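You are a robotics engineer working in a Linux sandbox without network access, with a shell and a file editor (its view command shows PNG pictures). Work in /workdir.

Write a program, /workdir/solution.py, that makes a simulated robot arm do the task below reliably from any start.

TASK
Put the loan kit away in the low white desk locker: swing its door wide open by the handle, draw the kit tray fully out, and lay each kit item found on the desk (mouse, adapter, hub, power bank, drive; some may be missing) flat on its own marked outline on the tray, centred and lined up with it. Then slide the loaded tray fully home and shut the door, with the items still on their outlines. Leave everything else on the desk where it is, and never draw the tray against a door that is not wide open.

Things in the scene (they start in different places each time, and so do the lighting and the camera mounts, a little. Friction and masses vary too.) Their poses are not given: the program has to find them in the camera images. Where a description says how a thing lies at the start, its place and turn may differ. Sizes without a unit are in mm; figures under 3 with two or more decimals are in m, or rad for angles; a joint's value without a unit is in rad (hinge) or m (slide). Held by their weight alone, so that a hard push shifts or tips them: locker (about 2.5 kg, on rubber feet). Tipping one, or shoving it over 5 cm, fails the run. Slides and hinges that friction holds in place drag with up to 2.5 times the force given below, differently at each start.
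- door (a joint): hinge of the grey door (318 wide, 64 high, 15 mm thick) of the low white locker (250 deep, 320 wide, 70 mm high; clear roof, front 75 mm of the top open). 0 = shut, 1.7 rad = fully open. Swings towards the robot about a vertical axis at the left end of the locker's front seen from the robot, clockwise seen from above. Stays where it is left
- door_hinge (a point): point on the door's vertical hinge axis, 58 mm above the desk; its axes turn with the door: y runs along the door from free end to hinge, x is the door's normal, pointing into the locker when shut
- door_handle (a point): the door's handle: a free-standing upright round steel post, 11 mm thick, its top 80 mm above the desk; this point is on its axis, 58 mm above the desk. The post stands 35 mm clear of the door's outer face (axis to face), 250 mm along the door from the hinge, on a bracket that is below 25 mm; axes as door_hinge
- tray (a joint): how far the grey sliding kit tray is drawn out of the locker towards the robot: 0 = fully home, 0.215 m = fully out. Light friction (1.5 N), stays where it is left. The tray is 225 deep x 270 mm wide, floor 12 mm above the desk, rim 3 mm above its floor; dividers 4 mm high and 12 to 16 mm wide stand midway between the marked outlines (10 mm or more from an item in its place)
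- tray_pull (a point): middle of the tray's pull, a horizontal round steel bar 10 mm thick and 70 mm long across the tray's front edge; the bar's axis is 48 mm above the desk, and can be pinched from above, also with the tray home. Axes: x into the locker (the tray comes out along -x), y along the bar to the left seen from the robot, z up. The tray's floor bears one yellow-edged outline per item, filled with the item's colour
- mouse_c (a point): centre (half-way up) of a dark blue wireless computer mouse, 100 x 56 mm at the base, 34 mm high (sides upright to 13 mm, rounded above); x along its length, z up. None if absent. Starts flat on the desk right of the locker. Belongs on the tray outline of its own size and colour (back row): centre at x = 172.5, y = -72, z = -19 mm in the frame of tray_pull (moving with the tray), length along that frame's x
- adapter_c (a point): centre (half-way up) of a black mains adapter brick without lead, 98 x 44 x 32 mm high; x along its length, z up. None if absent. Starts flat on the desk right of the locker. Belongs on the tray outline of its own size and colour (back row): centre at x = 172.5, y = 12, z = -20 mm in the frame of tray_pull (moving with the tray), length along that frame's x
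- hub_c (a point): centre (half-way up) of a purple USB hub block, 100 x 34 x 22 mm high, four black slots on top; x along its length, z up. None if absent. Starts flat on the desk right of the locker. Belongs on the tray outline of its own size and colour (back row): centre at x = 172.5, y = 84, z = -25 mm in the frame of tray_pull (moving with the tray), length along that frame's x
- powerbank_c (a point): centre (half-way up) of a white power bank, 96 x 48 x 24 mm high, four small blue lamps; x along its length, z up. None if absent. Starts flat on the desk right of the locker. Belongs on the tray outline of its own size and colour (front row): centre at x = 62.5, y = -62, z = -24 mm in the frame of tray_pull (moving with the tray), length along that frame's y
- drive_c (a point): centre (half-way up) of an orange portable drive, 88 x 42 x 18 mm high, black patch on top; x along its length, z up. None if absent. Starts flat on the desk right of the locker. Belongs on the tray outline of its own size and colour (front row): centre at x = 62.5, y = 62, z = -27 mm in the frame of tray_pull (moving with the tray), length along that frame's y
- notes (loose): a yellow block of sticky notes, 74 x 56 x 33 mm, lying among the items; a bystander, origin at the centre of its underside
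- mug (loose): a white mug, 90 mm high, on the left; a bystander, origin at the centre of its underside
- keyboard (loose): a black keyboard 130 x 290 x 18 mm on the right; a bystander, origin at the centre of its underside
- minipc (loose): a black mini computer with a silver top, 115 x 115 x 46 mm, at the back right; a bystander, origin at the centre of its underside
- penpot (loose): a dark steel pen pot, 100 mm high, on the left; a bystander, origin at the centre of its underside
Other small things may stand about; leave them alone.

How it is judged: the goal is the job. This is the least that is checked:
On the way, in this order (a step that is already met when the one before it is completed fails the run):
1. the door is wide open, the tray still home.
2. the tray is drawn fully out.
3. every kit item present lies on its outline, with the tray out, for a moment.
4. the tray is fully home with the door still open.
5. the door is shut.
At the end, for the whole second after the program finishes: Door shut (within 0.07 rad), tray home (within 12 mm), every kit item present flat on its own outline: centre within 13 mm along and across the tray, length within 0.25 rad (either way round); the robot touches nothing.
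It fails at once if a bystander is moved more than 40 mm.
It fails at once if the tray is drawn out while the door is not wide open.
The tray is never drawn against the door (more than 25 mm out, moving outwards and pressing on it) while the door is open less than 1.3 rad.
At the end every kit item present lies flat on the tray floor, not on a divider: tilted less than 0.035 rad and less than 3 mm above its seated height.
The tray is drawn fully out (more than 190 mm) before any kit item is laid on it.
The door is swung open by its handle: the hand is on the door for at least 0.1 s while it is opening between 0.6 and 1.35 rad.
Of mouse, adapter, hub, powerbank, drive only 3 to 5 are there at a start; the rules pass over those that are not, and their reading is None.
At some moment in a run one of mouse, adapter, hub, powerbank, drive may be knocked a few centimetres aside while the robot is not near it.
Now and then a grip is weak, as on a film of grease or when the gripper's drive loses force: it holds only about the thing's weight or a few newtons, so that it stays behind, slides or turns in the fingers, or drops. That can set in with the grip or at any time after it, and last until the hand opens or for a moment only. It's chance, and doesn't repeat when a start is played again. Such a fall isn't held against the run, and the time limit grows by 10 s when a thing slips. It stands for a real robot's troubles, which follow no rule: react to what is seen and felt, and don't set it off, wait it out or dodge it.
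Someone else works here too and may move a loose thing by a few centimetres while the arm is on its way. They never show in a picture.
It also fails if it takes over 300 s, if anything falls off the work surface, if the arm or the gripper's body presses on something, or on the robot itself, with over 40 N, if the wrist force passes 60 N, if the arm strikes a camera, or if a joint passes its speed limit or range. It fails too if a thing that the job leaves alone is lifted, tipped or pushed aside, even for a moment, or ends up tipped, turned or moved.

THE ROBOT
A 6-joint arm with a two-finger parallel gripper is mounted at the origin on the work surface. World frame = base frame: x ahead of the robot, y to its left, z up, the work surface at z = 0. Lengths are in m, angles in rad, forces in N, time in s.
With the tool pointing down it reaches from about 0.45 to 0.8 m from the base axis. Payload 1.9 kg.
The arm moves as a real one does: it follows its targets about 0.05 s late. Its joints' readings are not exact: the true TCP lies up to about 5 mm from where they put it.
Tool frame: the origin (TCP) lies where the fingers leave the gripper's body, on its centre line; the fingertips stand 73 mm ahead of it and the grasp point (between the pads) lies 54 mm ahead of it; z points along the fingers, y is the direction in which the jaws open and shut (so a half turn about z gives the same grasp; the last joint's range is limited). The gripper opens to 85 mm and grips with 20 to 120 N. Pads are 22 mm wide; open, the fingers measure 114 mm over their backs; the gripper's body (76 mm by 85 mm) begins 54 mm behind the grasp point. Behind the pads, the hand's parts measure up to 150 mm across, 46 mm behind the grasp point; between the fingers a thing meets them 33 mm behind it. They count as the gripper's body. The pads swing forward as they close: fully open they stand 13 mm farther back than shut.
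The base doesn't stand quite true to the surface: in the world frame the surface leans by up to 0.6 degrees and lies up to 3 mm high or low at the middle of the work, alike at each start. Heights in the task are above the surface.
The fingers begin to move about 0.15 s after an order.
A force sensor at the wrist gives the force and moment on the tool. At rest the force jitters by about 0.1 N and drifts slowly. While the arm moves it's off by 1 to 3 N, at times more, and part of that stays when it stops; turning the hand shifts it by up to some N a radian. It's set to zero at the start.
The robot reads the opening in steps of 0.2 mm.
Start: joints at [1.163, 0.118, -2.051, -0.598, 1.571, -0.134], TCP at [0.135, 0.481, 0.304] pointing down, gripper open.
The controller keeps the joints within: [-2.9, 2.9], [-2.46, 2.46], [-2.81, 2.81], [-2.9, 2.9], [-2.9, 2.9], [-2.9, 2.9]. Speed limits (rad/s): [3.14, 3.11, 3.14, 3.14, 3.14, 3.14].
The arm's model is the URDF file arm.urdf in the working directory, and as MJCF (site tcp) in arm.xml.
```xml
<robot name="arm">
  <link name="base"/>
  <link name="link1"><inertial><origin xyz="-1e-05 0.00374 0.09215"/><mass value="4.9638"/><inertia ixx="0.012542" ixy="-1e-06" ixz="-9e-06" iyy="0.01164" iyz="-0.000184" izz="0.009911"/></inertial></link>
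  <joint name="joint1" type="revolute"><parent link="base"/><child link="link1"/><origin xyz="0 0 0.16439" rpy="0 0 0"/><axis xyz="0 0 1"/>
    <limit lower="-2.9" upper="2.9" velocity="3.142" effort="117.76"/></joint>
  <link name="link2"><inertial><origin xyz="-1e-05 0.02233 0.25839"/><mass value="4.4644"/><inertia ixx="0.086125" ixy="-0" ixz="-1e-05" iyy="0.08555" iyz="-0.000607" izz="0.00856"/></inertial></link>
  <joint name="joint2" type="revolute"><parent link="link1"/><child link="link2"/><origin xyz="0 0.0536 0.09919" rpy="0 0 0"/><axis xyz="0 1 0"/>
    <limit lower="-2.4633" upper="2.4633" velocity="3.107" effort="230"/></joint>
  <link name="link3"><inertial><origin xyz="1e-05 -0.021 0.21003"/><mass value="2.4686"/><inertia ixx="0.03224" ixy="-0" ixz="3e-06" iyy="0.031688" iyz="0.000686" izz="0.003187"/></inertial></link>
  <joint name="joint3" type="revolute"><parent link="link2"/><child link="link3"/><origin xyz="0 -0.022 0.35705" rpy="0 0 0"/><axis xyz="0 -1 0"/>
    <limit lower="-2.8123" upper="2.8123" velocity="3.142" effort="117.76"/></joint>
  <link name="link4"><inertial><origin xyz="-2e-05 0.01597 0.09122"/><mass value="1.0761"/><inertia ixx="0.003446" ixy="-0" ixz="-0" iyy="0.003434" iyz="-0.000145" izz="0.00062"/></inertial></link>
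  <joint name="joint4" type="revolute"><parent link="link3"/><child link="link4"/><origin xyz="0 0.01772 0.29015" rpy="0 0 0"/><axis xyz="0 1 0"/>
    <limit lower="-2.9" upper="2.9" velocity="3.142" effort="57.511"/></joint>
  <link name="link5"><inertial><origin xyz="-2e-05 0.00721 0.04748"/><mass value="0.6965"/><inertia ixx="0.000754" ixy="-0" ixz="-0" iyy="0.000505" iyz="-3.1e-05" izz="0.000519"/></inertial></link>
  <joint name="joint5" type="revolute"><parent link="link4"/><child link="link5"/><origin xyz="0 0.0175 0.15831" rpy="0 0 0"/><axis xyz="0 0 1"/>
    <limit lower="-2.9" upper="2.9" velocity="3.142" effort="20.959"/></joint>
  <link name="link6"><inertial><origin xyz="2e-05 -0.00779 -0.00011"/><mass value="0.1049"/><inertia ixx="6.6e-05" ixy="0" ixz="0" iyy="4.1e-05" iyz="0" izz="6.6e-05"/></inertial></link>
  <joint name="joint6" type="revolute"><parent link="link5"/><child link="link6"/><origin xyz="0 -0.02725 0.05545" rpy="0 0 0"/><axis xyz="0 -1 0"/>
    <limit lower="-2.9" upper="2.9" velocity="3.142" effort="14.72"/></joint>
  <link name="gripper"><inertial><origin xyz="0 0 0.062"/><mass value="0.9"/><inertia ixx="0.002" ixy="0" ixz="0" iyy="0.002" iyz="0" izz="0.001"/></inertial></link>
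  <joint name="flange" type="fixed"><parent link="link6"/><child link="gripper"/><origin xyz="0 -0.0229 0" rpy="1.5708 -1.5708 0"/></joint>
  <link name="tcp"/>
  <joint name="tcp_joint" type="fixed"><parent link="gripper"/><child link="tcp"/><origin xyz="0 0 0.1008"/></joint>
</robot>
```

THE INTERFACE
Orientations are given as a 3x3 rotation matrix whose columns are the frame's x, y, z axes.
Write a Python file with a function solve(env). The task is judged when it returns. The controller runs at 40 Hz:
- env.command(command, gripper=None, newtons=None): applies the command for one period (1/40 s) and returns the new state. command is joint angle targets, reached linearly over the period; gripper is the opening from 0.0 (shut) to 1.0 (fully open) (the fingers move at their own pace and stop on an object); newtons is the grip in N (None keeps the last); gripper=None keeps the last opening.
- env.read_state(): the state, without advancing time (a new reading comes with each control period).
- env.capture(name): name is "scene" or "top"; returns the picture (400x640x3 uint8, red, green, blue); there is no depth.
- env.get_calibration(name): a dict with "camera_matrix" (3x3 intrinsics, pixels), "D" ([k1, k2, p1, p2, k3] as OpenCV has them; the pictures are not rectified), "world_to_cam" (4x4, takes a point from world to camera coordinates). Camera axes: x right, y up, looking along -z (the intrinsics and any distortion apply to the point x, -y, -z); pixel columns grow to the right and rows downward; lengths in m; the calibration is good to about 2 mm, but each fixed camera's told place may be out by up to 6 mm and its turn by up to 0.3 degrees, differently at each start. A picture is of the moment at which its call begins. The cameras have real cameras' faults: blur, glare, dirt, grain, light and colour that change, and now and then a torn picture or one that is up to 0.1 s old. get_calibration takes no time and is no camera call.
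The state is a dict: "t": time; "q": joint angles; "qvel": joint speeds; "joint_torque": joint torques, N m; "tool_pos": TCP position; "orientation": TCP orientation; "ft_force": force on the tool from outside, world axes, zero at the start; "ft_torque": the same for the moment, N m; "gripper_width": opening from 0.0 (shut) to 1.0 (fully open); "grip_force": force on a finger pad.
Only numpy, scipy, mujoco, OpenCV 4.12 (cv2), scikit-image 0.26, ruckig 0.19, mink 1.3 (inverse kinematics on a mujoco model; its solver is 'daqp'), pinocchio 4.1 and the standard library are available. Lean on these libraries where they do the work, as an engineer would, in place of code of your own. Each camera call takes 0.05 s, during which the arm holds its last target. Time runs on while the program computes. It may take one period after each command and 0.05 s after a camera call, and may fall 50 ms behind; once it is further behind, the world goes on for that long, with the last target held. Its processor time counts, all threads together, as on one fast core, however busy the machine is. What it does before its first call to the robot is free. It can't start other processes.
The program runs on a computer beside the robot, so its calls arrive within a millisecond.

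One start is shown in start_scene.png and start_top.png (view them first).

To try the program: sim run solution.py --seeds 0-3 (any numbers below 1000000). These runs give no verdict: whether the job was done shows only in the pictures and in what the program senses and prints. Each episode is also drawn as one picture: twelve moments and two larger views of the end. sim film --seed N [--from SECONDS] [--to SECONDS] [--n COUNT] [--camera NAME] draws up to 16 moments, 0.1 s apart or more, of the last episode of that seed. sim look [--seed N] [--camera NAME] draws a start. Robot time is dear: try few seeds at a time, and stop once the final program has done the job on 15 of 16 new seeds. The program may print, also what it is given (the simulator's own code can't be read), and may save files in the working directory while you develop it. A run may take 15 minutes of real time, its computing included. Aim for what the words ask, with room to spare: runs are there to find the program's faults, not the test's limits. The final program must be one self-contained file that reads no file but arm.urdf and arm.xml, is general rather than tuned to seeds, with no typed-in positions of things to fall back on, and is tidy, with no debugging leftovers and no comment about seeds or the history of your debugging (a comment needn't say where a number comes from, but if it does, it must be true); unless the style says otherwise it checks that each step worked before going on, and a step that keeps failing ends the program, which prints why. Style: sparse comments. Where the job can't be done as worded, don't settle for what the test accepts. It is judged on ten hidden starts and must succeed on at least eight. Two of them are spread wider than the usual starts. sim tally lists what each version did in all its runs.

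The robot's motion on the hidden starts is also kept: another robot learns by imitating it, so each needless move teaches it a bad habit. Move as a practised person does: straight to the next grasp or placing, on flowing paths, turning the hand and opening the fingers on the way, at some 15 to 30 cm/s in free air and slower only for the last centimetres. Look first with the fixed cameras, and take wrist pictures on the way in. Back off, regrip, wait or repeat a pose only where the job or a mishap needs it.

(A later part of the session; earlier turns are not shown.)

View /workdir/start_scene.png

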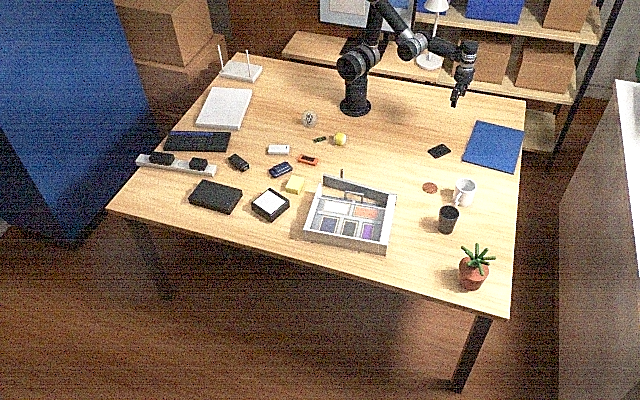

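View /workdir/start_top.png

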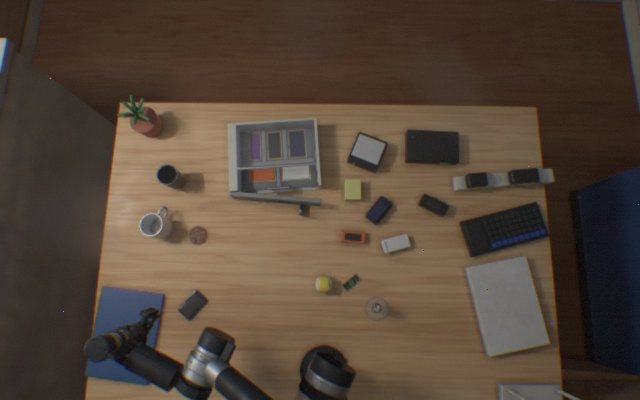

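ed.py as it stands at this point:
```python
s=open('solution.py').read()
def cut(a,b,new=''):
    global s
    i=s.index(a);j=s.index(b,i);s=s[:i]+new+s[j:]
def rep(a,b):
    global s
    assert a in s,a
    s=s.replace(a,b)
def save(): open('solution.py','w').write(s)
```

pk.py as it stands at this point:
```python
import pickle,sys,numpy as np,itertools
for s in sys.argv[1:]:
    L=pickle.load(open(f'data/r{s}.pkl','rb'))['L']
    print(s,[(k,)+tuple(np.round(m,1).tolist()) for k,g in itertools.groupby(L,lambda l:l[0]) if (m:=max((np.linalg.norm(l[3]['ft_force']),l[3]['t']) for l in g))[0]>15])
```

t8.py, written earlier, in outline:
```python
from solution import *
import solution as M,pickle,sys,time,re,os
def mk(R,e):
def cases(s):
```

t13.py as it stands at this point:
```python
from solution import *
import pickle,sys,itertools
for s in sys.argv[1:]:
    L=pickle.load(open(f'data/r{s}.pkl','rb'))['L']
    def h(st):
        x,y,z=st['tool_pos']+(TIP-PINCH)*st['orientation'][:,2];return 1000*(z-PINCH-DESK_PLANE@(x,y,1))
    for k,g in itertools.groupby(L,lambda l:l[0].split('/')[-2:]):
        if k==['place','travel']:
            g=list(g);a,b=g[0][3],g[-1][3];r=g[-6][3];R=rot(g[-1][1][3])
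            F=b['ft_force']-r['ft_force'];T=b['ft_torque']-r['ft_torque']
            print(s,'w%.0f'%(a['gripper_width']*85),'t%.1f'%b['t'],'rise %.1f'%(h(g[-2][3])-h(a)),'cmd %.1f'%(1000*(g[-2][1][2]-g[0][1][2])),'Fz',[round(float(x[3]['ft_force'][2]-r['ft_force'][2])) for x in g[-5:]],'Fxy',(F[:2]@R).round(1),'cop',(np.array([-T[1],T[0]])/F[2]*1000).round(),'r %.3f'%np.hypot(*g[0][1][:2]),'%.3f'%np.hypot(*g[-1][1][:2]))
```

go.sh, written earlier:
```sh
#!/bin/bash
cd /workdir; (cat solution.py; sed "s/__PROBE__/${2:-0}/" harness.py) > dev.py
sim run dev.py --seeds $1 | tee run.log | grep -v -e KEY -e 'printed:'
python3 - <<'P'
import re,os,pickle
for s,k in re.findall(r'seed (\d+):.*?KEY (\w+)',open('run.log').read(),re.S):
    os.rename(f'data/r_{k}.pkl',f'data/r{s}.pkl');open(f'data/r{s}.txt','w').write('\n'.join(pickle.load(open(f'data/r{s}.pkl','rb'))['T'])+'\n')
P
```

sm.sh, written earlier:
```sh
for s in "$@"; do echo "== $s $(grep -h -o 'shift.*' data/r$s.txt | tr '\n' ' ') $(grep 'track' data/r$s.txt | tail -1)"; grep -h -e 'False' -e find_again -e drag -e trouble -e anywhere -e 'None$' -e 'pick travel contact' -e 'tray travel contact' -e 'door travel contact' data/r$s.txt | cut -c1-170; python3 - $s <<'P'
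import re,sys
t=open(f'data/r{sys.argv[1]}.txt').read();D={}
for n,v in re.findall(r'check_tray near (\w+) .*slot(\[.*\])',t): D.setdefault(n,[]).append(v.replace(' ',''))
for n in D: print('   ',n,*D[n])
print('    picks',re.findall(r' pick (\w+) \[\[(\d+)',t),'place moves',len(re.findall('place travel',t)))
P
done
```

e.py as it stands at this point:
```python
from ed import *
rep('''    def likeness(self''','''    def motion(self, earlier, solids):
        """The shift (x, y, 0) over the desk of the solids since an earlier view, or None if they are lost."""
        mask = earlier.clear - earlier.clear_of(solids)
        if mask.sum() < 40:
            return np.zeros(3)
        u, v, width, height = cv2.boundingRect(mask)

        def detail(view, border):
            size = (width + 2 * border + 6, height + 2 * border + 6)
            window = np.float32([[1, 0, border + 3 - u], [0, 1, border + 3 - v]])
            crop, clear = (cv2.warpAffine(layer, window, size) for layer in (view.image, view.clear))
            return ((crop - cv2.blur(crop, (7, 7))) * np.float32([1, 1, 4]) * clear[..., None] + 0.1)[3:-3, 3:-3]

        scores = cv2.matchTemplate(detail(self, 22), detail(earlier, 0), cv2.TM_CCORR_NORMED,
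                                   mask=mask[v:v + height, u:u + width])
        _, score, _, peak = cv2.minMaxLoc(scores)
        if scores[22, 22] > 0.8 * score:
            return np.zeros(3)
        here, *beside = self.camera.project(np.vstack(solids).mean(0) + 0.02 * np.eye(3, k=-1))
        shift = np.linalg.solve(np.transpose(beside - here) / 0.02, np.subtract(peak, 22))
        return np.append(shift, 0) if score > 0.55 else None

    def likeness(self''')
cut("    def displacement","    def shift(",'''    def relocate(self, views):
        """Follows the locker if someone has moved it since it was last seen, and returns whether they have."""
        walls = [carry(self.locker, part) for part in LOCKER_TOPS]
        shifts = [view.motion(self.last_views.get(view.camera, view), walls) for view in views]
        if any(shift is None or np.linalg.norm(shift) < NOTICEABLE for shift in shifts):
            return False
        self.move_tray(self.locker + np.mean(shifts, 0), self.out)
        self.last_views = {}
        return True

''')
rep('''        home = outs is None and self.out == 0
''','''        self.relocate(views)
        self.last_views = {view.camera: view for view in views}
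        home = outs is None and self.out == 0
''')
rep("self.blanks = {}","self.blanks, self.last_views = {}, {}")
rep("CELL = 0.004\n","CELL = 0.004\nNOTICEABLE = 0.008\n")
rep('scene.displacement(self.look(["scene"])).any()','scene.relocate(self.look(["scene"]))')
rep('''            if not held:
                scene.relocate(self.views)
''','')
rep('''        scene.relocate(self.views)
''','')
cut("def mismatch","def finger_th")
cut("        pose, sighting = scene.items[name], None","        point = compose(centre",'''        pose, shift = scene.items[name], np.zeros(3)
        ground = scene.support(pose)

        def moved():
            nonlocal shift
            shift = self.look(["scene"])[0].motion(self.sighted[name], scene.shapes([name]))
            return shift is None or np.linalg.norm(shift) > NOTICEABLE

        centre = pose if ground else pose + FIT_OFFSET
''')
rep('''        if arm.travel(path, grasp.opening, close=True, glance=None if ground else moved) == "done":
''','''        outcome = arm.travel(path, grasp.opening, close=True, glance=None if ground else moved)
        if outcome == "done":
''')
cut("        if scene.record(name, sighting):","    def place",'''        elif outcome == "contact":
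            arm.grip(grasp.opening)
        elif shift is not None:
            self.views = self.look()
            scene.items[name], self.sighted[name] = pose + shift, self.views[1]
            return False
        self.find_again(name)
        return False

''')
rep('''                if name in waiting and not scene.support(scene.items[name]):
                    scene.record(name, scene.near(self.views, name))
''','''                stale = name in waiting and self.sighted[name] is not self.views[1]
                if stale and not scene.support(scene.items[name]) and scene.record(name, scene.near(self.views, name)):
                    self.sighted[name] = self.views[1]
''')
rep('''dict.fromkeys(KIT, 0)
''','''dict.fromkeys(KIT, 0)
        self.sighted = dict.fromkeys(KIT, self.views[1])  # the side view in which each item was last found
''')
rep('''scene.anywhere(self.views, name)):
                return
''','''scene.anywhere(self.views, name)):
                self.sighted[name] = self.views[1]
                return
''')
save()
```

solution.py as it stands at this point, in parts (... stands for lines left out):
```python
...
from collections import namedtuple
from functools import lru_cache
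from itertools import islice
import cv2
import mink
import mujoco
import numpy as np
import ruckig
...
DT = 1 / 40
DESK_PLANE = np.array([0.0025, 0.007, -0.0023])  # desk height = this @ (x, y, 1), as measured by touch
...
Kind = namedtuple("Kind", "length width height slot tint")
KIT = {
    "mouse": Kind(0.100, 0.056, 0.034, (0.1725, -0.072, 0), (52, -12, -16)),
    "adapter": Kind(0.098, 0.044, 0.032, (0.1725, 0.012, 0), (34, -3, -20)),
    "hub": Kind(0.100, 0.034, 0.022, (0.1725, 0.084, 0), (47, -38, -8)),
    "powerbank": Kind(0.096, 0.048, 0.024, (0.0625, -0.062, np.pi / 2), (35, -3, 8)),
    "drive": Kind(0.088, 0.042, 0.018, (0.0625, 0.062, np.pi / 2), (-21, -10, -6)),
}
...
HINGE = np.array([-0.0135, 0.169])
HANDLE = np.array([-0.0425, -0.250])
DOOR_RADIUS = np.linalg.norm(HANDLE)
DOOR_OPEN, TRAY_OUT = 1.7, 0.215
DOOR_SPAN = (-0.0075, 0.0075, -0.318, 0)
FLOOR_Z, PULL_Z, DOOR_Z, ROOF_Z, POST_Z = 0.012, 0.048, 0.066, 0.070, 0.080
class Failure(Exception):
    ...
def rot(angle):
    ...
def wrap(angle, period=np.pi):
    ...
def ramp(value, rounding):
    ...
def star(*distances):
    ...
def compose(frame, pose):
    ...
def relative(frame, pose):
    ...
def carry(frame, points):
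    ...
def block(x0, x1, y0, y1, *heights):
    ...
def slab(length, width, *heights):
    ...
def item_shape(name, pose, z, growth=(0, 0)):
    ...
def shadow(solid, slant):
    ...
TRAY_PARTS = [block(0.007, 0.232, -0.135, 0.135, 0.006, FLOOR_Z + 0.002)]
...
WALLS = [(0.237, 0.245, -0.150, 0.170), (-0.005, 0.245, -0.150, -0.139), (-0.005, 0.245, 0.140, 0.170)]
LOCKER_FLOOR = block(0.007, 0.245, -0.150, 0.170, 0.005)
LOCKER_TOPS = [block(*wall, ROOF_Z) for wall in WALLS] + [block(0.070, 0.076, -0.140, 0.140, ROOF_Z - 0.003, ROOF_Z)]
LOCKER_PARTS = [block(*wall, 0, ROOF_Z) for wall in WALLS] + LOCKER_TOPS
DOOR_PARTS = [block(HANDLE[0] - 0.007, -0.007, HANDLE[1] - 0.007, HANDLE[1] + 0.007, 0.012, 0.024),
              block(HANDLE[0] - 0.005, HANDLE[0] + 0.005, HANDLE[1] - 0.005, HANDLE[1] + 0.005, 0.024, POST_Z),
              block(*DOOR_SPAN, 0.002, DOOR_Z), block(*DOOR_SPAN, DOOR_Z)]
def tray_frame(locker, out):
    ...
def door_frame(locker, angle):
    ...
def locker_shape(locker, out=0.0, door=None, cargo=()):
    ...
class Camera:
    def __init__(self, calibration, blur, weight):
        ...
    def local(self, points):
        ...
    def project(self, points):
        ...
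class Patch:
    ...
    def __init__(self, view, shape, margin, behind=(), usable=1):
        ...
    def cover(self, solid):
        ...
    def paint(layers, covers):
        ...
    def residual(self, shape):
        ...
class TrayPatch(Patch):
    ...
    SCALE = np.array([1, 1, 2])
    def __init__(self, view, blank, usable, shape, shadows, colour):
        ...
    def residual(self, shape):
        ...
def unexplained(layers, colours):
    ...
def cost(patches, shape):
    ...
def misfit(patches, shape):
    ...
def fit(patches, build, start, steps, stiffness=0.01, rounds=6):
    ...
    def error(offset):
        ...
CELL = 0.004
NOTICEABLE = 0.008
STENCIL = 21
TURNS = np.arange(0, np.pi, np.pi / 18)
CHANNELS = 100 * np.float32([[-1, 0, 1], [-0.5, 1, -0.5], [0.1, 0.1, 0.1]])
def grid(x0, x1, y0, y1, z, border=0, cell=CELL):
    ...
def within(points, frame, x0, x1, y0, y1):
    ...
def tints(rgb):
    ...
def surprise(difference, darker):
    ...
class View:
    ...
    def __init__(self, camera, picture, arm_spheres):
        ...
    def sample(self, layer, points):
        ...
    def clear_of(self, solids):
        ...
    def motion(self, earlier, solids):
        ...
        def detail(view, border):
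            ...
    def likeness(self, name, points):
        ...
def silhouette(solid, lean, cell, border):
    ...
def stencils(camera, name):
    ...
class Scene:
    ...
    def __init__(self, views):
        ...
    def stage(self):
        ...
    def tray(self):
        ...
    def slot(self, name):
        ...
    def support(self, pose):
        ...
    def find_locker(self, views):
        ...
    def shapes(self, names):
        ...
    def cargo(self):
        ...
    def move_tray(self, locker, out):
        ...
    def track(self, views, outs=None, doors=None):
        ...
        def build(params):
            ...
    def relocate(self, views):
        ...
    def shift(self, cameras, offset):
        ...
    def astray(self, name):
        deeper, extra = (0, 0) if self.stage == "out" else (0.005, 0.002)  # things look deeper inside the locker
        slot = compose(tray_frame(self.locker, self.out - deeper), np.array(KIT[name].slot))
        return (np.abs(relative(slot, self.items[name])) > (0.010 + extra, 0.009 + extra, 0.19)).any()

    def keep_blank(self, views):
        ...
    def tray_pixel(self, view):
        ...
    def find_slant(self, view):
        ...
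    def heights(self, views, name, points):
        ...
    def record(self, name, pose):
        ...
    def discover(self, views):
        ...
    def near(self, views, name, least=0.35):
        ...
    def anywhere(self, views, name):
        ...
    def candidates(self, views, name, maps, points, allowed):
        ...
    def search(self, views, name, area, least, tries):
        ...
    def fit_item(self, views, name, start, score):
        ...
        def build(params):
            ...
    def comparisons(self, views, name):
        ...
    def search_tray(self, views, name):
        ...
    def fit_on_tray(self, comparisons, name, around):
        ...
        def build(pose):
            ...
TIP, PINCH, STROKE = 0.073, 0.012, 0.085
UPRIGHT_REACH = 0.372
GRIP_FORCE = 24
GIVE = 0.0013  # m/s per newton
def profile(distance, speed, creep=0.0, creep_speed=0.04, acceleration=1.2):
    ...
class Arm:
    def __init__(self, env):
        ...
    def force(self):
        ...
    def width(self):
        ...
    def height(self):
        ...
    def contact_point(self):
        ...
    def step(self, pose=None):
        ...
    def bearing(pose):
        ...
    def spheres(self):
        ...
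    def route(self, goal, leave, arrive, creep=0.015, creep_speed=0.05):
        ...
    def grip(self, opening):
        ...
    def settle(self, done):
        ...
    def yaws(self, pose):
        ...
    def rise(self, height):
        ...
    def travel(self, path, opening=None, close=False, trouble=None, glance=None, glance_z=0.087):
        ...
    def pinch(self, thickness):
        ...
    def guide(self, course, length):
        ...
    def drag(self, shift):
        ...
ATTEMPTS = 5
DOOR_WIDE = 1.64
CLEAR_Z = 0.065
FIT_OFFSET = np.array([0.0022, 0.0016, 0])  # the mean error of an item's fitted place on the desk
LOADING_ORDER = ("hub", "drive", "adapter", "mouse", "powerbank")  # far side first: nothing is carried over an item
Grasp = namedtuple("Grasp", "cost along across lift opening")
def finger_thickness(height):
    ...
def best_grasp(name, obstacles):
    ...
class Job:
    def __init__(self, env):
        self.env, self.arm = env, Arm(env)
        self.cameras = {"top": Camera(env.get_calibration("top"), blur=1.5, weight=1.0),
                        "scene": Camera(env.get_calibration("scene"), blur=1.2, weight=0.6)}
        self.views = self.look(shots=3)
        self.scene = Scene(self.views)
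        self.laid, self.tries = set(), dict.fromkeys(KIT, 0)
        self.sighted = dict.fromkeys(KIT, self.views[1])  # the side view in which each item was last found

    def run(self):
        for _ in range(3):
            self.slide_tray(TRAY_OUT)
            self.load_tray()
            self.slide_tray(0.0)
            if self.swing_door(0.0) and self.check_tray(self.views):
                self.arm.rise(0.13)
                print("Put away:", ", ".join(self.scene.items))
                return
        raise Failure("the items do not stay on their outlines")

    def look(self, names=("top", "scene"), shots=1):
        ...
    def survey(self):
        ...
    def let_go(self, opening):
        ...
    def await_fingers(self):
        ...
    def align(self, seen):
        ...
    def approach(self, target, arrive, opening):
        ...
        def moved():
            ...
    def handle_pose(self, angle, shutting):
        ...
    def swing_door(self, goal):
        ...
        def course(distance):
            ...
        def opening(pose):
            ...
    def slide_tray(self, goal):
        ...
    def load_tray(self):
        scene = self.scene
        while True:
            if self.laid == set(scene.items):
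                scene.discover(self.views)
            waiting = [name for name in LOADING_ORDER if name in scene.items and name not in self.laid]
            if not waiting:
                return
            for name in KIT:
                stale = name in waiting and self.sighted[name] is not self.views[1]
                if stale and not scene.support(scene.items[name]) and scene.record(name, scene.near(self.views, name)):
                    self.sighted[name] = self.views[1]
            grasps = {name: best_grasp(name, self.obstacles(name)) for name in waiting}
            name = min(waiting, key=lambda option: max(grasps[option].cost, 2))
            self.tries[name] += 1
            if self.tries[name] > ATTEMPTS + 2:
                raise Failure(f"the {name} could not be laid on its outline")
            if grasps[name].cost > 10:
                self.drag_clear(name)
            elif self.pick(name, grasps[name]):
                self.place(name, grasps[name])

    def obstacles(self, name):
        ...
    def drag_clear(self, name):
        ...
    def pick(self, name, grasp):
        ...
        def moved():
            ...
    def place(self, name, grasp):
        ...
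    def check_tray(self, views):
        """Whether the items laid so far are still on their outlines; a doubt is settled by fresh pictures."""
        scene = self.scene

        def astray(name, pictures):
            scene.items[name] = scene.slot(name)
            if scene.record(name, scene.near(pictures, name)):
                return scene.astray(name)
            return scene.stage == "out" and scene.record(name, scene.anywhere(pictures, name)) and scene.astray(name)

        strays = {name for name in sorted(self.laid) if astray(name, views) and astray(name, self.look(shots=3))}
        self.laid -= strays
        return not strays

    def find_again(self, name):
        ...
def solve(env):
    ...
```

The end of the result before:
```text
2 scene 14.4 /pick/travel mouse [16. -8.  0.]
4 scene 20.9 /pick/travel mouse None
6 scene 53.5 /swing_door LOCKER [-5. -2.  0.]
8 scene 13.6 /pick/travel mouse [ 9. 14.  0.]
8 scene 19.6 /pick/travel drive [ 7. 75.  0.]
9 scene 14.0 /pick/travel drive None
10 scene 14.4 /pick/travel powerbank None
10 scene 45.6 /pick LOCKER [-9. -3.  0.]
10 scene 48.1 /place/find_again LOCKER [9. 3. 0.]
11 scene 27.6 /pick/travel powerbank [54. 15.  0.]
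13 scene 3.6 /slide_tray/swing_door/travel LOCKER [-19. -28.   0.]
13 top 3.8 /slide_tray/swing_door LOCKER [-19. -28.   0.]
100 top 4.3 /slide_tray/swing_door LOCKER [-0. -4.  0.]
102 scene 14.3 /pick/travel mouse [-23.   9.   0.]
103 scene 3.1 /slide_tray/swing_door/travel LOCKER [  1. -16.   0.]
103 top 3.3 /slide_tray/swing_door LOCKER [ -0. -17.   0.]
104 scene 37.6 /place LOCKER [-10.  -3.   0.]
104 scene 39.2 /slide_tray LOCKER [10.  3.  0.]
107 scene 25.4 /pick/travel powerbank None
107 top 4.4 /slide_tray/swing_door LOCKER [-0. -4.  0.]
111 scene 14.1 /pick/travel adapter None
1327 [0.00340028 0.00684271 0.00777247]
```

```bash
cd /workdir && export OPENBLAS_NUM_THREADS=1; cat > e.py <<'E'
from ed import *
rep("if mask.sum() < 40:","if (mask & self.clear).sum() < 30 + 0.6 * mask.sum():")
cut("    def relocate","    def shift(",'''    def displacement(self, views):
        """How far all the views show the locker to have been moved since it was last tracked."""
        walls = [carry(self.locker, part) for part in LOCKER_TOPS]
        shifts = [view.motion(self.last_views.get(view.camera, view), walls) for view in views]
        return np.mean(shifts, 0) if all(shift is not None and shift.any() for shift in shifts) else np.zeros(3)

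''')
rep("        self.relocate(views)\n","        self.move_tray(self.locker + self.displacement(views), self.out)\n")
rep('scene.relocate(self.look(["scene"]))','scene.displacement(self.look(["scene"])).any()')
rep("NOTICEABLE = 0.008\n","")
rep("np.append(shift, 0) if score > 0.55","np.append(shift, 0) * (np.linalg.norm(shift) > 0.008) if score > 0.55")
cut("        pose, shift = scene.items[name]","        centre = pose if",'''        pose = scene.items[name]
        ground = scene.support(pose)

        def motion(views):
            return views[-1].motion(self.sighted[name], scene.shapes([name]))

        def moved():
            shift = motion(self.look(["scene"]))
            return shift is None or shift.any()

''')
cut("        elif shift is not None:","        self.find_again(name)\n        return False",'''        else:
            self.views = self.look()
            if (shift := motion(self.views)) is not None:
                scene.items[name], self.sighted[name] = pose + shift, self.views[1]
                return False
''')
save()
E
python3 e.py; ./go.sh 109,110,13,8; bash sm.sh 109 110 13 8;python3 pk.py 109 110 13 8
```

```text
seed 109: ran (48.16 s, 2.33 s of it while the program computed)
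  peaks (forces smoothed over 0.04 s; joint_speed as a share of its limit): {'wrist_N': 25.79, 'joint_speed': 0.62}
    Put away: adapter, hub, powerbank, drive
seed 110: ran (47.11 s, 2.31 s of it while the program computed)
  peaks (forces smoothed over 0.04 s; joint_speed as a share of its limit): {'wrist_N': 28.34, 'joint_speed': 0.6}
    Put away: mouse, adapter, powerbank, drive
seed 13: ran (48.13 s, 2.45 s of it while the program computed)
  peaks (forces smoothed over 0.04 s; joint_speed as a share of its limit): {'wrist_N': 25.93, 'joint_speed': 0.6}; upsets: ['locker was moved 32 mm at 3.2 s']
    Put away: adapter, hub, powerbank, drive
seed 8: ran (51.74 s, 2.62 s of it while the program computed)
  peaks (forces smoothed over 0.04 s; joint_speed as a share of its limit): {'wrist_N': 22.86, 'joint_speed': 0.61}; upsets: ['mouse was moved 16 mm at 13.6 s', 'drive knocked at 17.2 s']
    Put away: mouse, hub, powerbank, drive
seed 8 drawn, picture: /workdir/pics/film_60_8.png
seed 13 drawn, picture: /workdir/pics/film_60_13.png
seed 109 drawn, picture: /workdir/pics/film_60_109.png
seed 110 drawn, picture: /workdir/pics/film_60_110.png
4 run
== 109 shift [1.1 7.3] shift [-0.1 -0. ]  45.71 /swing_door track [590, 79, 113] out 0.0 door 0.005
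    hub [0,-1,15] [1,-2,15] [1,-2,9] [1,-2,13] [7,0,-27] [5,0,-14]
    drive [1,0,-7] [2,0,-7] [1,0,-7] [2,-6,-9] [2,-6,-4]
    adapter [6,-2,-12] [5,-1,-14] [12,-9,-113] [8,-6,-39]
    powerbank [-3,-1,-13] [-5,-7,-9] [-5,-6,4]
    picks [('hub', '420'), ('drive', '420'), ('adapter', '420'), ('powerbank', '420')] place moves 4
== 110 shift [ 0.  -0.9] shift [2.7 0.3]  44.67 /swing_door track [545, 180, 120] out 0.0 door 0.005
    drive [0,0,3] [0,0,4] [1,0,1] [1,1,-18] [3,-2,-15] [2,-2,-17]
    adapter [-2,-3,-2] [-2,-1,8] [-2,-1,9] [3,-1,9] [3,-2,9]
    mouse [-1,1,5] [-1,0,3] [1,0,-28] [2,0,-26]
    powerbank [-3,-2,-13] [-3,1,-7] [-4,0,13]
    picks [('drive', '420'), ('adapter', '420'), ('mouse', '700'), ('powerbank', '420')] place moves 4
== 13 shift [-0.2 -0.9] shift [-4.1 -0.3]  45.33 /swing_door track [587, 6, 83] out 0.0 door -0.007
3.64 /slide_tray/swing_door travel trouble [555, -50, 101, -203] dz 50.5 w 44.9
    hub [0,-3,22] [-1,-4,24] [-1,-4,16] [-1,-4,18] [8,-2,-3] [6,-3,0]
    drive [-1,0,-3] [-2,1,-5] [-2,1,-4] [-1,-7,13] [-1,-5,2]
    adapter [2,-3,35] [3,-1,7] [8,-11,-45] [7,-12,-27] [8,-11,-35]
    powerbank [-3,-1,13] [-3,-7,6] [-4,-7,1]
    picks [('hub', '420'), ('drive', '420'), ('adapter', '420'), ('powerbank', '420')] place moves 4
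== 8 shift [0.2 2.4] shift [-3.5 -0.5]  49.26 /swing_door track [585, 108, 152] out 0.0 door -0.002
19.77 /pick travel trouble [630, -278, 85, -1373] dz 78.0 w 66.0
19.88  pick drive [[420, 0, 0, 7, 66]] False w 66.0
19.88  near mouse 2 [(0.5, 0.32)] None
    hub [2,-4,0] [2,-4,2] [2,-4,-2] [2,-4,-5] [5,-3,-19] [5,-3,-11]
    drive [24,-3,-58] [24,-3,-59] [-1,-1,3] [-1,-1,-20] [-1,-6,4] [-2,-5,3]
    mouse [2,-2,6] [2,-3,22] [7,-4,-3] [7,-4,-2]
    powerbank [-1,-2,-20] [-2,-3,70] [-4,-4,65]
    picks [('hub', '420'), ('drive', '420'), ('drive', '420'), ('mouse', '300'), ('drive', '420'), ('powerbank', '420')] place moves 5
109 [('/slide_tray/swing_door/pinch', 16.1, 4.2), ('/place/travel', 15.3, 18.2), ('/slide_tray/guide', 27.7, 39.4), ('/slide_tray', 26.6, 39.5)]
110 [('/slide_tray/swing_door/guide', 17.9, 5.3), ('/place/travel', 15.1, 24.0), ('/slide_tray/guide', 31.6, 38.6), ('/slide_tray', 30.4, 38.6), ('/swing_door/pinch', 19.5, 41.2), ('/swing_door/guide', 21.6, 44.4), ('/swing_door', 21.0, 44.4)]
13 [('/place/travel', 15.2, 19.0), ('/slide_tray/guide', 27.2, 39.0), ('/slide_tray', 26.0, 39.1)]
8 [('/slide_tray/swing_door/guide', 18.1, 5.6), ('/place/travel', 16.1, 30.3), ('/slide_tray/guide', 24.3, 43.2), ('/slide_tray', 22.2, 43.2), ('/swing_door/guide', 23.7, 49.0), ('/swing_door', 23.0, 49.1)]
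```

```bash
cd /workdir && export OPENBLAS_NUM_THREADS=1; grep -n -E "drive|pick travel" data/r8.txt | head -12 | cut -c1-200; cat > t21.py <<'E'
from t8 import *
R=pickle.load(open('data/r8.pkl','rb'));o=[]
for n in('top','scene'):
  r=[]
  for e in [e for e in R['I'] if e['n']==n and 12<e['t']<20.5 and 'travel' not in e['tag']]:
    c=mk(R,e).camera;p=c.project(np.array([.62,-.25,0])).astype(int)-45
    r.append(cv2.resize(e['im'][p[1]:p[1]+90,p[0]:p[0]+90],None,fx=4,fy=4));print(e['t'])
  o.append(np.hstack(r))
cv2.imwrite('pics/a.png',np.vstack(o)[...,::-1])
E
python3 t21.py
```

View /workdir/pics/a.png

```text
2:0.97  discover {'mouse': [517, -272, 710], 'hub': [511, -145, 1020], 'powerbank': [682, -122, 475], 'drive': [634, -302, 1738]}
17:12.48  near drive 2 [(0.91, 0.85)] [630, -300, 1742]
18:14.61 /pick travel done [509, -142, 7, -2120] dz 0.0 w 58.0
25:17.55  near drive 2 [(0.8, 0.77)] [631, -292, 1726]
26:19.77 /pick travel trouble [630, -278, 85, -1373] dz 78.0 w 66.0
27:19.88  pick drive [[420, 0, 0, 7, 66]] False w 66.0
30:21.09 /pick travel done [638, -246, 7, -1415] dz 0.0 w 65.0
33:21.32  pick drive [[420, 0, -1, 7, 65]] True w 41.4
35:24.39  place drive [[420, 0, -1, 7, 65]] None w 50.7
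38:27.34 /pick travel done [524, -255, 5, 721] dz 0.0 w 79.9
40:27.55 /pick/check_tray near drive 2 0 slot[24, -3, -58]
41:27.85 /pick/check_tray near drive 2 0 slot[24, -3, -59]
12.25
14.6583
17.35
19.825
12.3
14.7083
17.4
19.875
```

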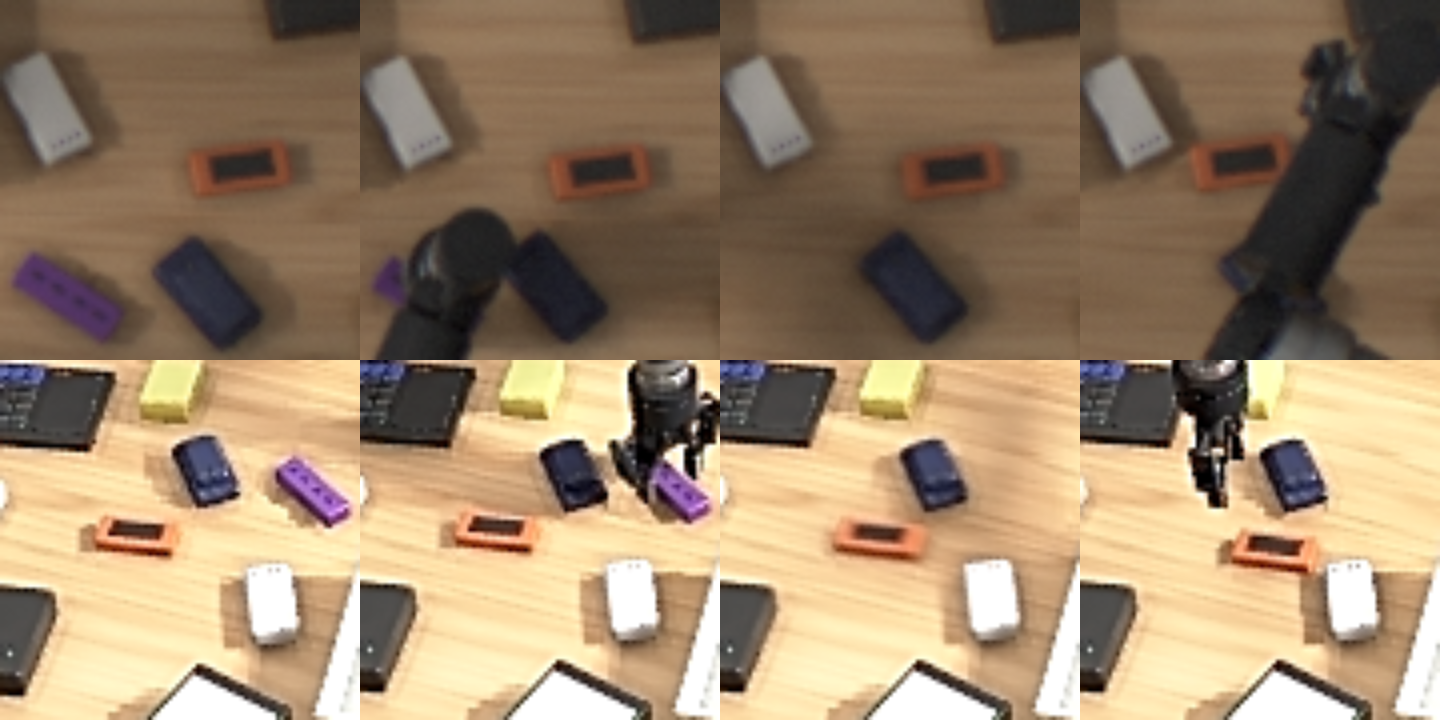

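```bash
cd /workdir && export OPENBLAS_NUM_THREADS=1; cat > e.py <<'E'
from ed import *
rep('''pose + shift, self.views[1]
''','''pose + shift, self.views[1]
                scene.record(name, scene.near(self.views, name, 0.5))
''')
rep('''        deeper, extra = (0, 0) if self.stage == "out" else (0.005, 0.002)  # things look deeper inside the locker
''','''        # Inside the locker things look deeper than they lie, and the black adapter blends with the shade.
        deeper, extra = (0, 0) if self.stage == "out" else (0.005, 0.007 if name == "adapter" else 0.002)
''')
rep('''            self.slide_tray(TRAY_OUT)
''','''            self.slide_tray(TRAY_OUT)
            self.laid = set(self.scene.cargo())
            if self.laid and self.check_tray(self.views):
                self.trust_inside = False  # the view into the locker raised a false alarm
''')
rep('''        self.laid, self.tries = set(), dict.fromkeys(KIT, 0)
''','''        self.laid, self.tries, self.trust_inside = set(), dict.fromkeys(KIT, 0), True
''')
rep('''        scene = self.scene

        def astray''','''        scene = self.scene
        if scene.stage != "out" and not self.trust_inside:
            return True

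        def astray''')
save()
E
python3 e.py; awk 'length>120' solution.py; python3 -m pyflakes solution.py 2>&1 | head; sed -n '/^class Job/,$p' solution.py
```

```text
class Job:
    def __init__(self, env):
        self.env, self.arm = env, Arm(env)
        self.cameras = {"top": Camera(env.get_calibration("top"), blur=1.5, weight=1.0),
                        "scene": Camera(env.get_calibration("scene"), blur=1.2, weight=0.6)}
        self.views = self.look(shots=3)
        self.scene = Scene(self.views)
        self.laid, self.tries, self.trust_inside = set(), dict.fromkeys(KIT, 0), True
        self.sighted = dict.fromkeys(KIT, self.views[1])  # the side view in which each item was last found

    def run(self):
        for _ in range(3):
            self.slide_tray(TRAY_OUT)
            self.laid = set(self.scene.cargo())
            if self.laid and self.check_tray(self.views):
                self.trust_inside = False  # the view into the locker raised a false alarm
            self.load_tray()
            self.slide_tray(0.0)
            if self.swing_door(0.0) and self.check_tray(self.views):
                self.arm.rise(0.13)
                print("Put away:", ", ".join(self.scene.items))
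                return
        raise Failure("the items do not stay on their outlines")

    def look(self, names=("top", "scene"), shots=1):
        views = []
        for name in names:
            a, *more = [self.env.capture(name) for _ in range(shots)]
            picture = np.clip(a, np.minimum(*more), np.maximum(*more)) if more else a  # median of three
            views.append(View(self.cameras[name], picture, self.arm.spheres()))
        return views

    def survey(self):
        views = self.look()
        self.scene.track(views)
        self.scene.keep_blank(views)
        return views

    def let_go(self, opening):
        """Orders the fingers open and takes pictures while they move."""
        self.arm.grip(opening)
        self.arm.step()
        self.views = self.look()

    def await_fingers(self):
        self.arm.settle(lambda: self.arm.width > self.arm.opening - 0.005)

    def align(self, seen):
        """Corrects the cameras along the jaws, which hold centred the thing that is seen at `seen`."""
        jaw = rot(self.arm.pose[3])[:, 1]
        miss = (self.arm.pose[:2] - seen[:2]) @ jaw
        if abs(miss) < 0.016:
            self.scene.shift(self.cameras.values(), miss * jaw)

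    def approach(self, target, arrive, opening):
        """Comes down on a handle of the locker and orders the fingers shut; if it has moved, finds it again."""
        arm, scene = self.arm, self.scene

        def moved():
            return scene.displacement(self.look(["scene"])).any()

        path = arm.route(target, 0.085 if arm.pose[2] > 0.045 else CLEAR_Z, arrive, 0.02, 0.06)
        glance = None if self.laid else moved
        if arm.travel(path, opening, close=True, glance=glance, glance_z=arrive + 0.012) == "done":
            return True
        arm.grip(opening)
        arm.rise(arrive + 0.005)
        self.views = self.look(shots=3)
        scene.track(self.views, doors=np.clip(scene.door + np.arange(-0.09, 0.1, 0.03), 0, DOOR_OPEN))
        return False

    def handle_pose(self, angle, shutting):
        """The hand turns with the door. If it has to lean on the way, it first swivels its jaws square to the arm."""
        hinge = door_frame(self.scene.locker, angle)
        *point, _ = compose(hinge, np.append(HANDLE, 0))
        square = self.arm.bearing(point) - hinge[2]
        if np.linalg.norm(hinge[:2]) - DOOR_RADIUS > UPRIGHT_REACH - 0.003:
            swivel = ramp(square - 2.7, 0.05)
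        elif shutting:
            swivel = 1.0 + ramp(square - 1.0, 0.05) - ramp(square - 2.4, 0.05)
        else:
            swivel = square - ramp(square - 1.15, 0.05)
        return np.array([*point, 0.050, hinge[2] + swivel])

    def swing_door(self, goal):
        """Returns False, leaving the door open, if an item turns out to be off its outline."""
        arm, scene, shutting = self.arm, self.scene, goal == 0

        def course(distance):
            return self.handle_pose(start + np.sign(goal - start) * distance / DOOR_RADIUS, shutting)

        def opening(pose):
            # A finger that points at the door has little room behind the post.
            return np.interp(abs(np.sin(pose[3] - scene.locker[2] + scene.door)), (0.3, 0.95), (0.045, 0.023))

        for attempt in range(ATTEMPTS):
            start, covered, held = max(scene.door, 0), 0.0, False
            if not self.approach(course(0), 0.09, opening(course(0))):
                continue
            missed = not arm.pinch(0.011)
            if shutting and start > 1.4 and not self.check_tray(self.survey()):
                self.let_go(min(opening(arm.pose), 0.028))
                self.await_fingers()
                return False
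            if not missed:
                if not shutting and start < 0.4:
                    self.survey()
                    start = max(scene.door, 0)
                    self.align(course(0))
                covered, held = arm.guide(course, abs(goal - start) * DOOR_RADIUS + 0.002 * shutting)
            scene.door = start + np.sign(goal - start) * covered / DOOR_RADIUS
            self.let_go(min(opening(arm.pose), 0.028))
            spread = np.arange(-0.06, 0.07, 0.03) if held else np.arange(-0.45, 0.46, 0.03)
            scene.track(self.views, doors=np.clip(scene.door + spread, 0, DOOR_OPEN))
            if held and not shutting and opening(arm.pose) > 0.044:
                self.align(self.handle_pose(scene.door, shutting))
            self.await_fingers()
            if scene.door < 0.05 if shutting else scene.door > goal - 0.1:
                scene.keep_blank(self.views)
                return True
            if missed and not shutting and start < 0.4:
                # The cameras are out. Fingers that close beside the post nudge it away from themselves.
                nudge = start - scene.door
                side = np.sign(nudge) if abs(nudge) > 0.008 else (-1) ** attempt * min(1 + attempt, 2)
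                scene.shift(self.cameras.values(), 0.009 * side * rot(arm.pose[3])[:, 0])
        raise Failure(f"the door would not {'shut' if shutting else 'open'}; it stands at {scene.door:.2f} rad")

    def slide_tray(self, goal):
        arm, scene = self.arm, self.scene
        for _ in range(ATTEMPTS):
            if goal and scene.door < DOOR_WIDE - 0.15:
                self.swing_door(DOOR_WIDE)
            start, covered, held = TRAY_OUT if scene.out > TRAY_OUT - 0.008 else max(scene.out, 0), 0.0, False
            sense = np.sign(goal - start)
            # At home the tray can only give way outwards, so the hand errs on that side.
            pull = compose(scene.tray, np.array([-0.003 if start < 0.01 else 0, 0, np.pi / 2]))
            target = np.array([*pull[:2], PULL_Z - PINCH, arm.yaws(pull)[0]])
            if not self.approach(target, 0.07, 0.03 if self.laid else 0.044):
                continue
            if not goal and start > 0.19 and not self.check_tray(self.look()):
                self.let_go(0.028)
                self.await_fingers()
                self.load_tray()
                continue
            if arm.pinch(0.010):
                origin, way = arm.pose, np.append(-sense * rot(scene.locker[2])[:, 0], (0, 0))
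                covered, held = arm.guide(lambda s: origin + s * way, abs(goal - start) + (0 if goal else 0.002))
            self.let_go(0.026)
            felt = start + sense * covered
            spread = np.arange(-0.008, 0.009, 0.008) if held else np.arange(-0.12, 0.121, 0.008)
            scene.track(self.views, outs=np.clip(felt + spread, 0, TRAY_OUT))
            if held and goal:
                self.align(scene.tray)
            self.await_fingers()
            if sense * (goal - ((scene.out + felt) / 2 if held else scene.out)) < (0.012 if goal else 0.007):
                if not goal:
                    scene.move_tray(scene.locker, 0.0)
                return
        raise Failure(f"the tray would not {'come out' if goal else 'go home'}; it stands {scene.out:.3f} m out")

    def load_tray(self):
        scene = self.scene
        while True:
            if self.laid == set(scene.items):
                scene.discover(self.views)
            waiting = [name for name in LOADING_ORDER if name in scene.items and name not in self.laid]
            if not waiting:
                return
            for name in KIT:
                stale = name in waiting and self.sighted[name] is not self.views[1]
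                if stale and not scene.support(scene.items[name]) and scene.record(name, scene.near(self.views, name)):
                    self.sighted[name] = self.views[1]
            grasps = {name: best_grasp(name, self.obstacles(name)) for name in waiting}
            name = min(waiting, key=lambda option: max(grasps[option].cost, 2))
            self.tries[name] += 1
            if self.tries[name] > ATTEMPTS + 2:
                raise Failure(f"the {name} could not be laid on its outline")
            if grasps[name].cost > 10:
                self.drag_clear(name)
            elif self.pick(name, grasps[name]):
                self.place(name, grasps[name])

    def obstacles(self, name):
        """Points (x, y, height) of the things around an item, in its frame."""
        pose = self.scene.items[name]
        points = grid(-0.11, 0.11, -0.13, 0.13, FLOOR_Z, cell=0.0025)
        points[..., 2] = self.scene.heights(self.views, name, carry(pose, points)) - self.scene.support(pose)
        return points[points[..., 2] > 0.0045]

    def drag_clear(self, name):
        """Slides an item that the fingers cannot get around to a place where they can."""
        arm, kind, pose, obstacles = self.arm, KIT[name], self.scene.items[name], self.obstacles(name)
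        footprint = np.array([-kind.length, kind.length, -kind.width, kind.width]) / 2
        obstacles = obstacles[~within(obstacles, np.zeros(3), *footprint)]
        options = [(best_grasp(name, obstacles - shift).cost + 30 * np.linalg.norm(shift), *shift[:2])
                   for shift in star(0.02, 0.035, 0.05)[1:]
                   if not any(within(obstacles, shift * share, *footprint).any() for share in (0.5, 1.2))]
        if not options:
            raise Failure(f"the {name} is hemmed in")
        shift = rot(pose[2]) @ min(options)[1:]
        top = self.scene.support(pose) + kind.height
        point = pose[:2] + 0.006 * shift / np.linalg.norm(shift)
        target = np.array([*point, top - 0.004, arm.yaws(pose + (0, 0, np.pi / 2))[0]])
        if arm.travel(arm.route(target, CLEAR_Z, top + 0.04, 0.014, 0.015), 0.03) == "contact":
            arm.drag(shift)
            self.scene.items[name] = pose + (*arm.pose[:2] - point, 0)
        self.find_again(name)

    def pick(self, name, grasp):
        arm, scene = self.arm, self.scene
        pose = scene.items[name]
        ground = scene.support(pose)

        def motion(views):
            return views[-1].motion(self.sighted[name], scene.shapes([name]))

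        def moved():
            shift = motion(self.look(["scene"]))
            return shift is None or shift.any()

        centre = pose if ground else pose + FIT_OFFSET
        point = compose(centre, np.array([grasp.along, grasp.across, 0]))
        yaw = min(arm.yaws(point), key=lambda option: abs(option - arm.pose[3])
                  + min(abs(option - other) for other in arm.yaws(scene.slot(name))))
        path = arm.route(np.array([*point[:2], ground + grasp.lift, yaw]), CLEAR_Z, CLEAR_Z + ground, 0.02, 0.06)
        outcome = arm.travel(path, grasp.opening, close=True, glance=None if ground else moved)
        if outcome == "done":
            views = self.survey()
            if not ground:
                self.check_tray(views)
            arm.settle(lambda: arm.stalled and arm.width < KIT[name].width + 0.001)
            if abs(arm.width - KIT[name].width) < 0.005:
                scene.items[name] = centre
                return True
        elif outcome == "contact":
            arm.grip(grasp.opening)
        else:
            self.views = self.look()
            if (shift := motion(self.views)) is not None:
                scene.items[name], self.sighted[name] = pose + shift, self.views[1]
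                scene.record(name, scene.near(self.views, name, 0.5))
                return False
        self.find_again(name)
        return False

    def place(self, name, grasp):
        arm, scene, kind = self.arm, self.scene, KIT[name]
        slot, ground = scene.slot(name), scene.support(scene.items[name])
        yaw, seat = arm.yaws(slot)[0], arm.height - ground + FLOOR_Z
        along = (arm.pose[:2] - scene.items[name][:2]) @ rot(arm.pose[3])[:, 0]
        aim = compose(slot, np.array([-0.0025 * np.cos(kind.slot[2]), 0, 0]))  # the back row has the rim close behind
        lengthwise = np.append(rot(yaw)[:, 0], (0, 0))
        goal = np.array([*aim[:2], FLOOR_Z + grasp.lift - 0.003, yaw]) + along * lengthwise
        path = arm.route(goal, CLEAR_Z + ground, CLEAR_Z, 0.008, 0.02)
        outcome = arm.travel(path, trouble=lambda: arm.width < kind.width - 0.008)
        if outcome == "trouble":
            scene.items[name] = arm.pose[[0, 1, 3]]
            self.find_again(name)
            return
        # A touch-down a few millimetres high means that one end has caught the rim or a divider, if it has one near.
        away = -np.sign(arm.contact_point() @ lengthwise[:2]) * lengthwise
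        outer_end = np.sign(kind.slot[1]) * away[:2] @ rot(scene.tray[2])[:, 1] < -0.5
        for shift in () if outer_end else (0.006, -0.006, 0):
            tilt = np.hypot(*arm.state["orientation"][:2, 2])
            if outcome != "contact" or not 0.0013 < arm.height - seat - tilt * kind.width / 2 < 0.005:
                break
            below = goal + shift * away
            above = np.array([*below[:2], arm.height + 0.002, yaw])
            outcome = arm.travel(np.vstack([np.linspace(arm.pose, above, 9), np.linspace(above, below, 16)]))
        scene.items[name] = slot
        self.let_go(kind.width + 0.012)
        self.await_fingers()
        self.laid.add(name)

    def check_tray(self, views):
        """Whether the items laid so far are still on their outlines; a doubt is settled by fresh pictures."""
        scene = self.scene
        if scene.stage != "out" and not self.trust_inside:
            return True

        def astray(name, pictures):
            scene.items[name] = scene.slot(name)
            if scene.record(name, scene.near(pictures, name)):
                return scene.astray(name)
            return scene.stage == "out" and scene.record(name, scene.anywhere(pictures, name)) and scene.astray(name)

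        strays = {name for name in sorted(self.laid) if astray(name, views) and astray(name, self.look(shots=3))}
        self.laid -= strays
        return not strays

    def find_again(self, name):
        """Lets go of an item that has moved or slipped, and takes the arm out of the cameras' way to find it."""
        arm, scene = self.arm, self.scene
        if not arm.opening:
            arm.grip(max(arm.width, KIT[name].width) + 0.012)
            if arm.pose[2] < CLEAR_Z:
                self.await_fingers()
        bearing = np.arctan2(arm.pose[1], arm.pose[0])
        side = 1 if relative(scene.tray, arm.pose[:3])[1] < -0.12 else -1
        for swing in (0.45 * side, -0.6 * side, 0.9 * side):
            aside = np.array([*0.5 * rot(bearing + swing)[:, 0], 0.14, arm.pose[3] + swing])
            arm.travel(arm.route(aside, POST_Z, 0, 0))
            self.views = self.look(shots=3)
            if scene.record(name, scene.anywhere(self.views, name)):
                self.sighted[name] = self.views[1]
                return
        raise Failure(f"the {name} is nowhere to be seen")


def solve(env):
    try:
        Job(env).run()
    except Failure as failure:
        print("Stopped:", failure)
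```

```bash
cd /workdir && export OPENBLAS_NUM_THREADS=1; ./go.sh 112-115 | grep -v drawn; bash sm.sh 112 113 114 115; python3 t13.py 112 113 114 115 | awk '{print $1,$2,$5}' | paste -s
```

```text
seed 112: stopped at 12.72 s: the program stopped with an error, or used up its computing time (12.72 s, 0.95 s of it while the program computed)
  peaks (forces smoothed over 0.04 s; joint_speed as a share of its limit): {'wrist_N': 10.25, 'joint_speed': 0.41}
    Traceback (most recent call last):
      File "/workdir/dev.py", line 1207, in solve
        job.__init__(R);first=dict(job.scene.items);job.run();job.look(shots=3)
                                                    ~~~~~~~^^
      File "/workdir/dev.py", line 860, in run
        if self.laid and self.check_tray(self.views):
                         ~~~~~~~~~~~~~~~^^^^^^^^^^^^
      File "/workdir/dev.py", line 1181, in w
        r=o(s,*a,**k);R.tag=old
      File "/workdir/dev.py", line 1132, in check_tray
        strays = {name for name in sorted(self.laid) if astray(name, views) and astray(name, self.look(shots=3))}
                                                        ~~~~~~^^^^^^^^^^^^^
      File "/workdir/dev.py", line 1128, in astray
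        if scene.record(name, scene.near(pictures, name)):
                              ~~~~~~~~~~^^^^^^^^^^^^^^^^
      File "/workdir/dev.py", line 1181, in w
        r=o(s,*a,**k);R.tag=old
      File "/workdir/dev.py", line 523, in near
        pose, gain = self.fit_on_tray(self.comparisons(views, name), name, pose)
                                      ~~~~~~~~~~~~~~~~^^^^^^^^^^^^^
      File "/workdir/dev.py", line 583, in comparisons
        for view, (blank, pixel) in zip(views, self.blanks[self.stage]):
                                               ~~~~~~~~~~~^^^^^^^^^^^^
    KeyError: 'out'
seed 113: ran (53.03 s, 2.58 s of it while the program computed)
  peaks (forces smoothed over 0.04 s; joint_speed as a share of its limit): {'wrist_N': 29.94, 'joint_speed': 0.6}
    Put away: mouse, hub, powerbank, drive
seed 114: ran (55.77 s, 2.69 s of it while the program computed)
  peaks (forces smoothed over 0.04 s; joint_speed as a share of its limit): {'wrist_N': 23.74, 'joint_speed': 0.67}; upsets: ['adapter knocked at 9.5 s']
    Put away: mouse, adapter, hub, powerbank, drive
seed 115: ran (60.43 s, 2.73 s of it while the program computed)
  peaks (forces smoothed over 0.04 s; joint_speed as a share of its limit): {'wrist_N': 23.18, 'joint_speed': 0.6}; upsets: ['mouse knocked at 37.1 s']
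    Put away: mouse, adapter, hub, drive
4 run
== 112 shift [ 0.  -0.3] shift [-0.7  0. ] shift [-3.3 -0.2]  12.68 /slide_tray track [636, 80, 62] out 211.2 door 1.646
    picks [] place moves 0
== 113 shift [-0.1 -1.1] shift [-3.6 -0. ] shift [-1.5 -0.1]  50.52 /swing_door track [612, 57, 89] out 0.0 door 0.005
30.87 /drag_clear travel contact [435, -124, 22, 1101] dz 3.6 w 30.0
33.64 /drag_clear/find_again travel done [495, 68, 140, 1551] dz 0.0 w 30.0
33.94 /drag_clear/find_again anywhere hub 2 [(0.92, 0.84)] [439, -134, 2680]
33.94 /drag_clear find_again hub [] None w 30.0
33.94  drag_clear hub [] None w 30.0
    drive [0,0,-7] [0,-1,0] [-1,-1,2] [0,-1,-16] [0,-7,-1] [-1,-6,3]
    mouse [-2,-7,26] [-2,-7,26] [0,-7,38] [5,-5,7] [5,-5,21]
    powerbank [-4,0,1] [-5,-1,-5] [-4,-3,9] [-3,0,-110]
    hub [0,-2,-6] [6,-3,-12] [5,-3,-5]
    picks [('drive', '420'), ('mouse', '300'), ('powerbank', '420'), ('hub', '820')] place moves 4
== 114 shift [-0.7  4.8] shift [6.2 0.5] shift [-2.7 -0.5]  53.24 /swing_door track [579, 174, 182] out 0.0 door 0.002
    hub [0,0,-8] [0,0,-5] [0,0,-10] [0,1,-10] [0,1,-8] [4,0,-43] [2,0,-39]
    drive [1,0,2] [2,0,5] [2,0,1] [2,0,6] [3,-7,-13] [2,-6,-13]
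    adapter [2,-1,2] [2,-2,-3] [2,-1,-2] [8,-3,-4] [7,-5,-28]
    mouse [3,0,22] [3,0,18] [10,-1,39] [9,-2,66]
    powerbank [-1,-1,8] [-1,-7,23] [-2,-10,34]
    picks [('hub', '420'), ('drive', '420'), ('adapter', '420'), ('mouse', '300'), ('powerbank', '420')] place moves 5
== 115 shift [-1.1  6.9] shift [-0.5 -0. ] shift [-2.1 -0.4]  57.99 /swing_door track [598, 116, 168] out 0.0 door -0.005
40.65 /slide_tray/drag_clear travel contact [559, 45, 45, -1368] dz 3.1 w 30.0
43.40 /slide_tray/drag_clear/find_again travel done [461, -194, 140, -1818] dz 0.0 w 30.0
43.86 /slide_tray/drag_clear/find_again anywhere mouse 2 0 slot[-8, 5, 6]
43.86 /slide_tray/drag_clear find_again mouse [] None w 30.0
43.86 /slide_tray drag_clear mouse [] None w 30.0
    hub [4,0,16] [5,1,31] [5,0,6] [4,0,22] [4,0,17] [11,4,-19] [9,3,-13]
    drive [0,0,9] [-1,0,1] [-1,-1,-6] [-1,0,-5] [0,-7,-11] [-1,-5,-8]
    adapter [-1,-1,47] [-1,-6,-35] [0,-2,33] [8,-3,40] [5,-5,-15]
    mouse [-7,13,3] [-8,13,32] [-2,3,-19] [5,4,23] [3,3,48]
    picks [('hub', '420'), ('drive', '420'), ('adapter', '420'), ('mouse', '300'), ('mouse', '2482')] place moves 5
113 w41 11.7	113 w55 12.0	113 w47 12.1	113 w33 11.9	114 w33 12.0	114 w41 11.9	114 w43 12.1	114 w55 12.1	114 w47 11.9	115 w33 12.1	115 w41 11.8	115 w43 12.1	115 w55 12.0	115 w55 -0.1
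```

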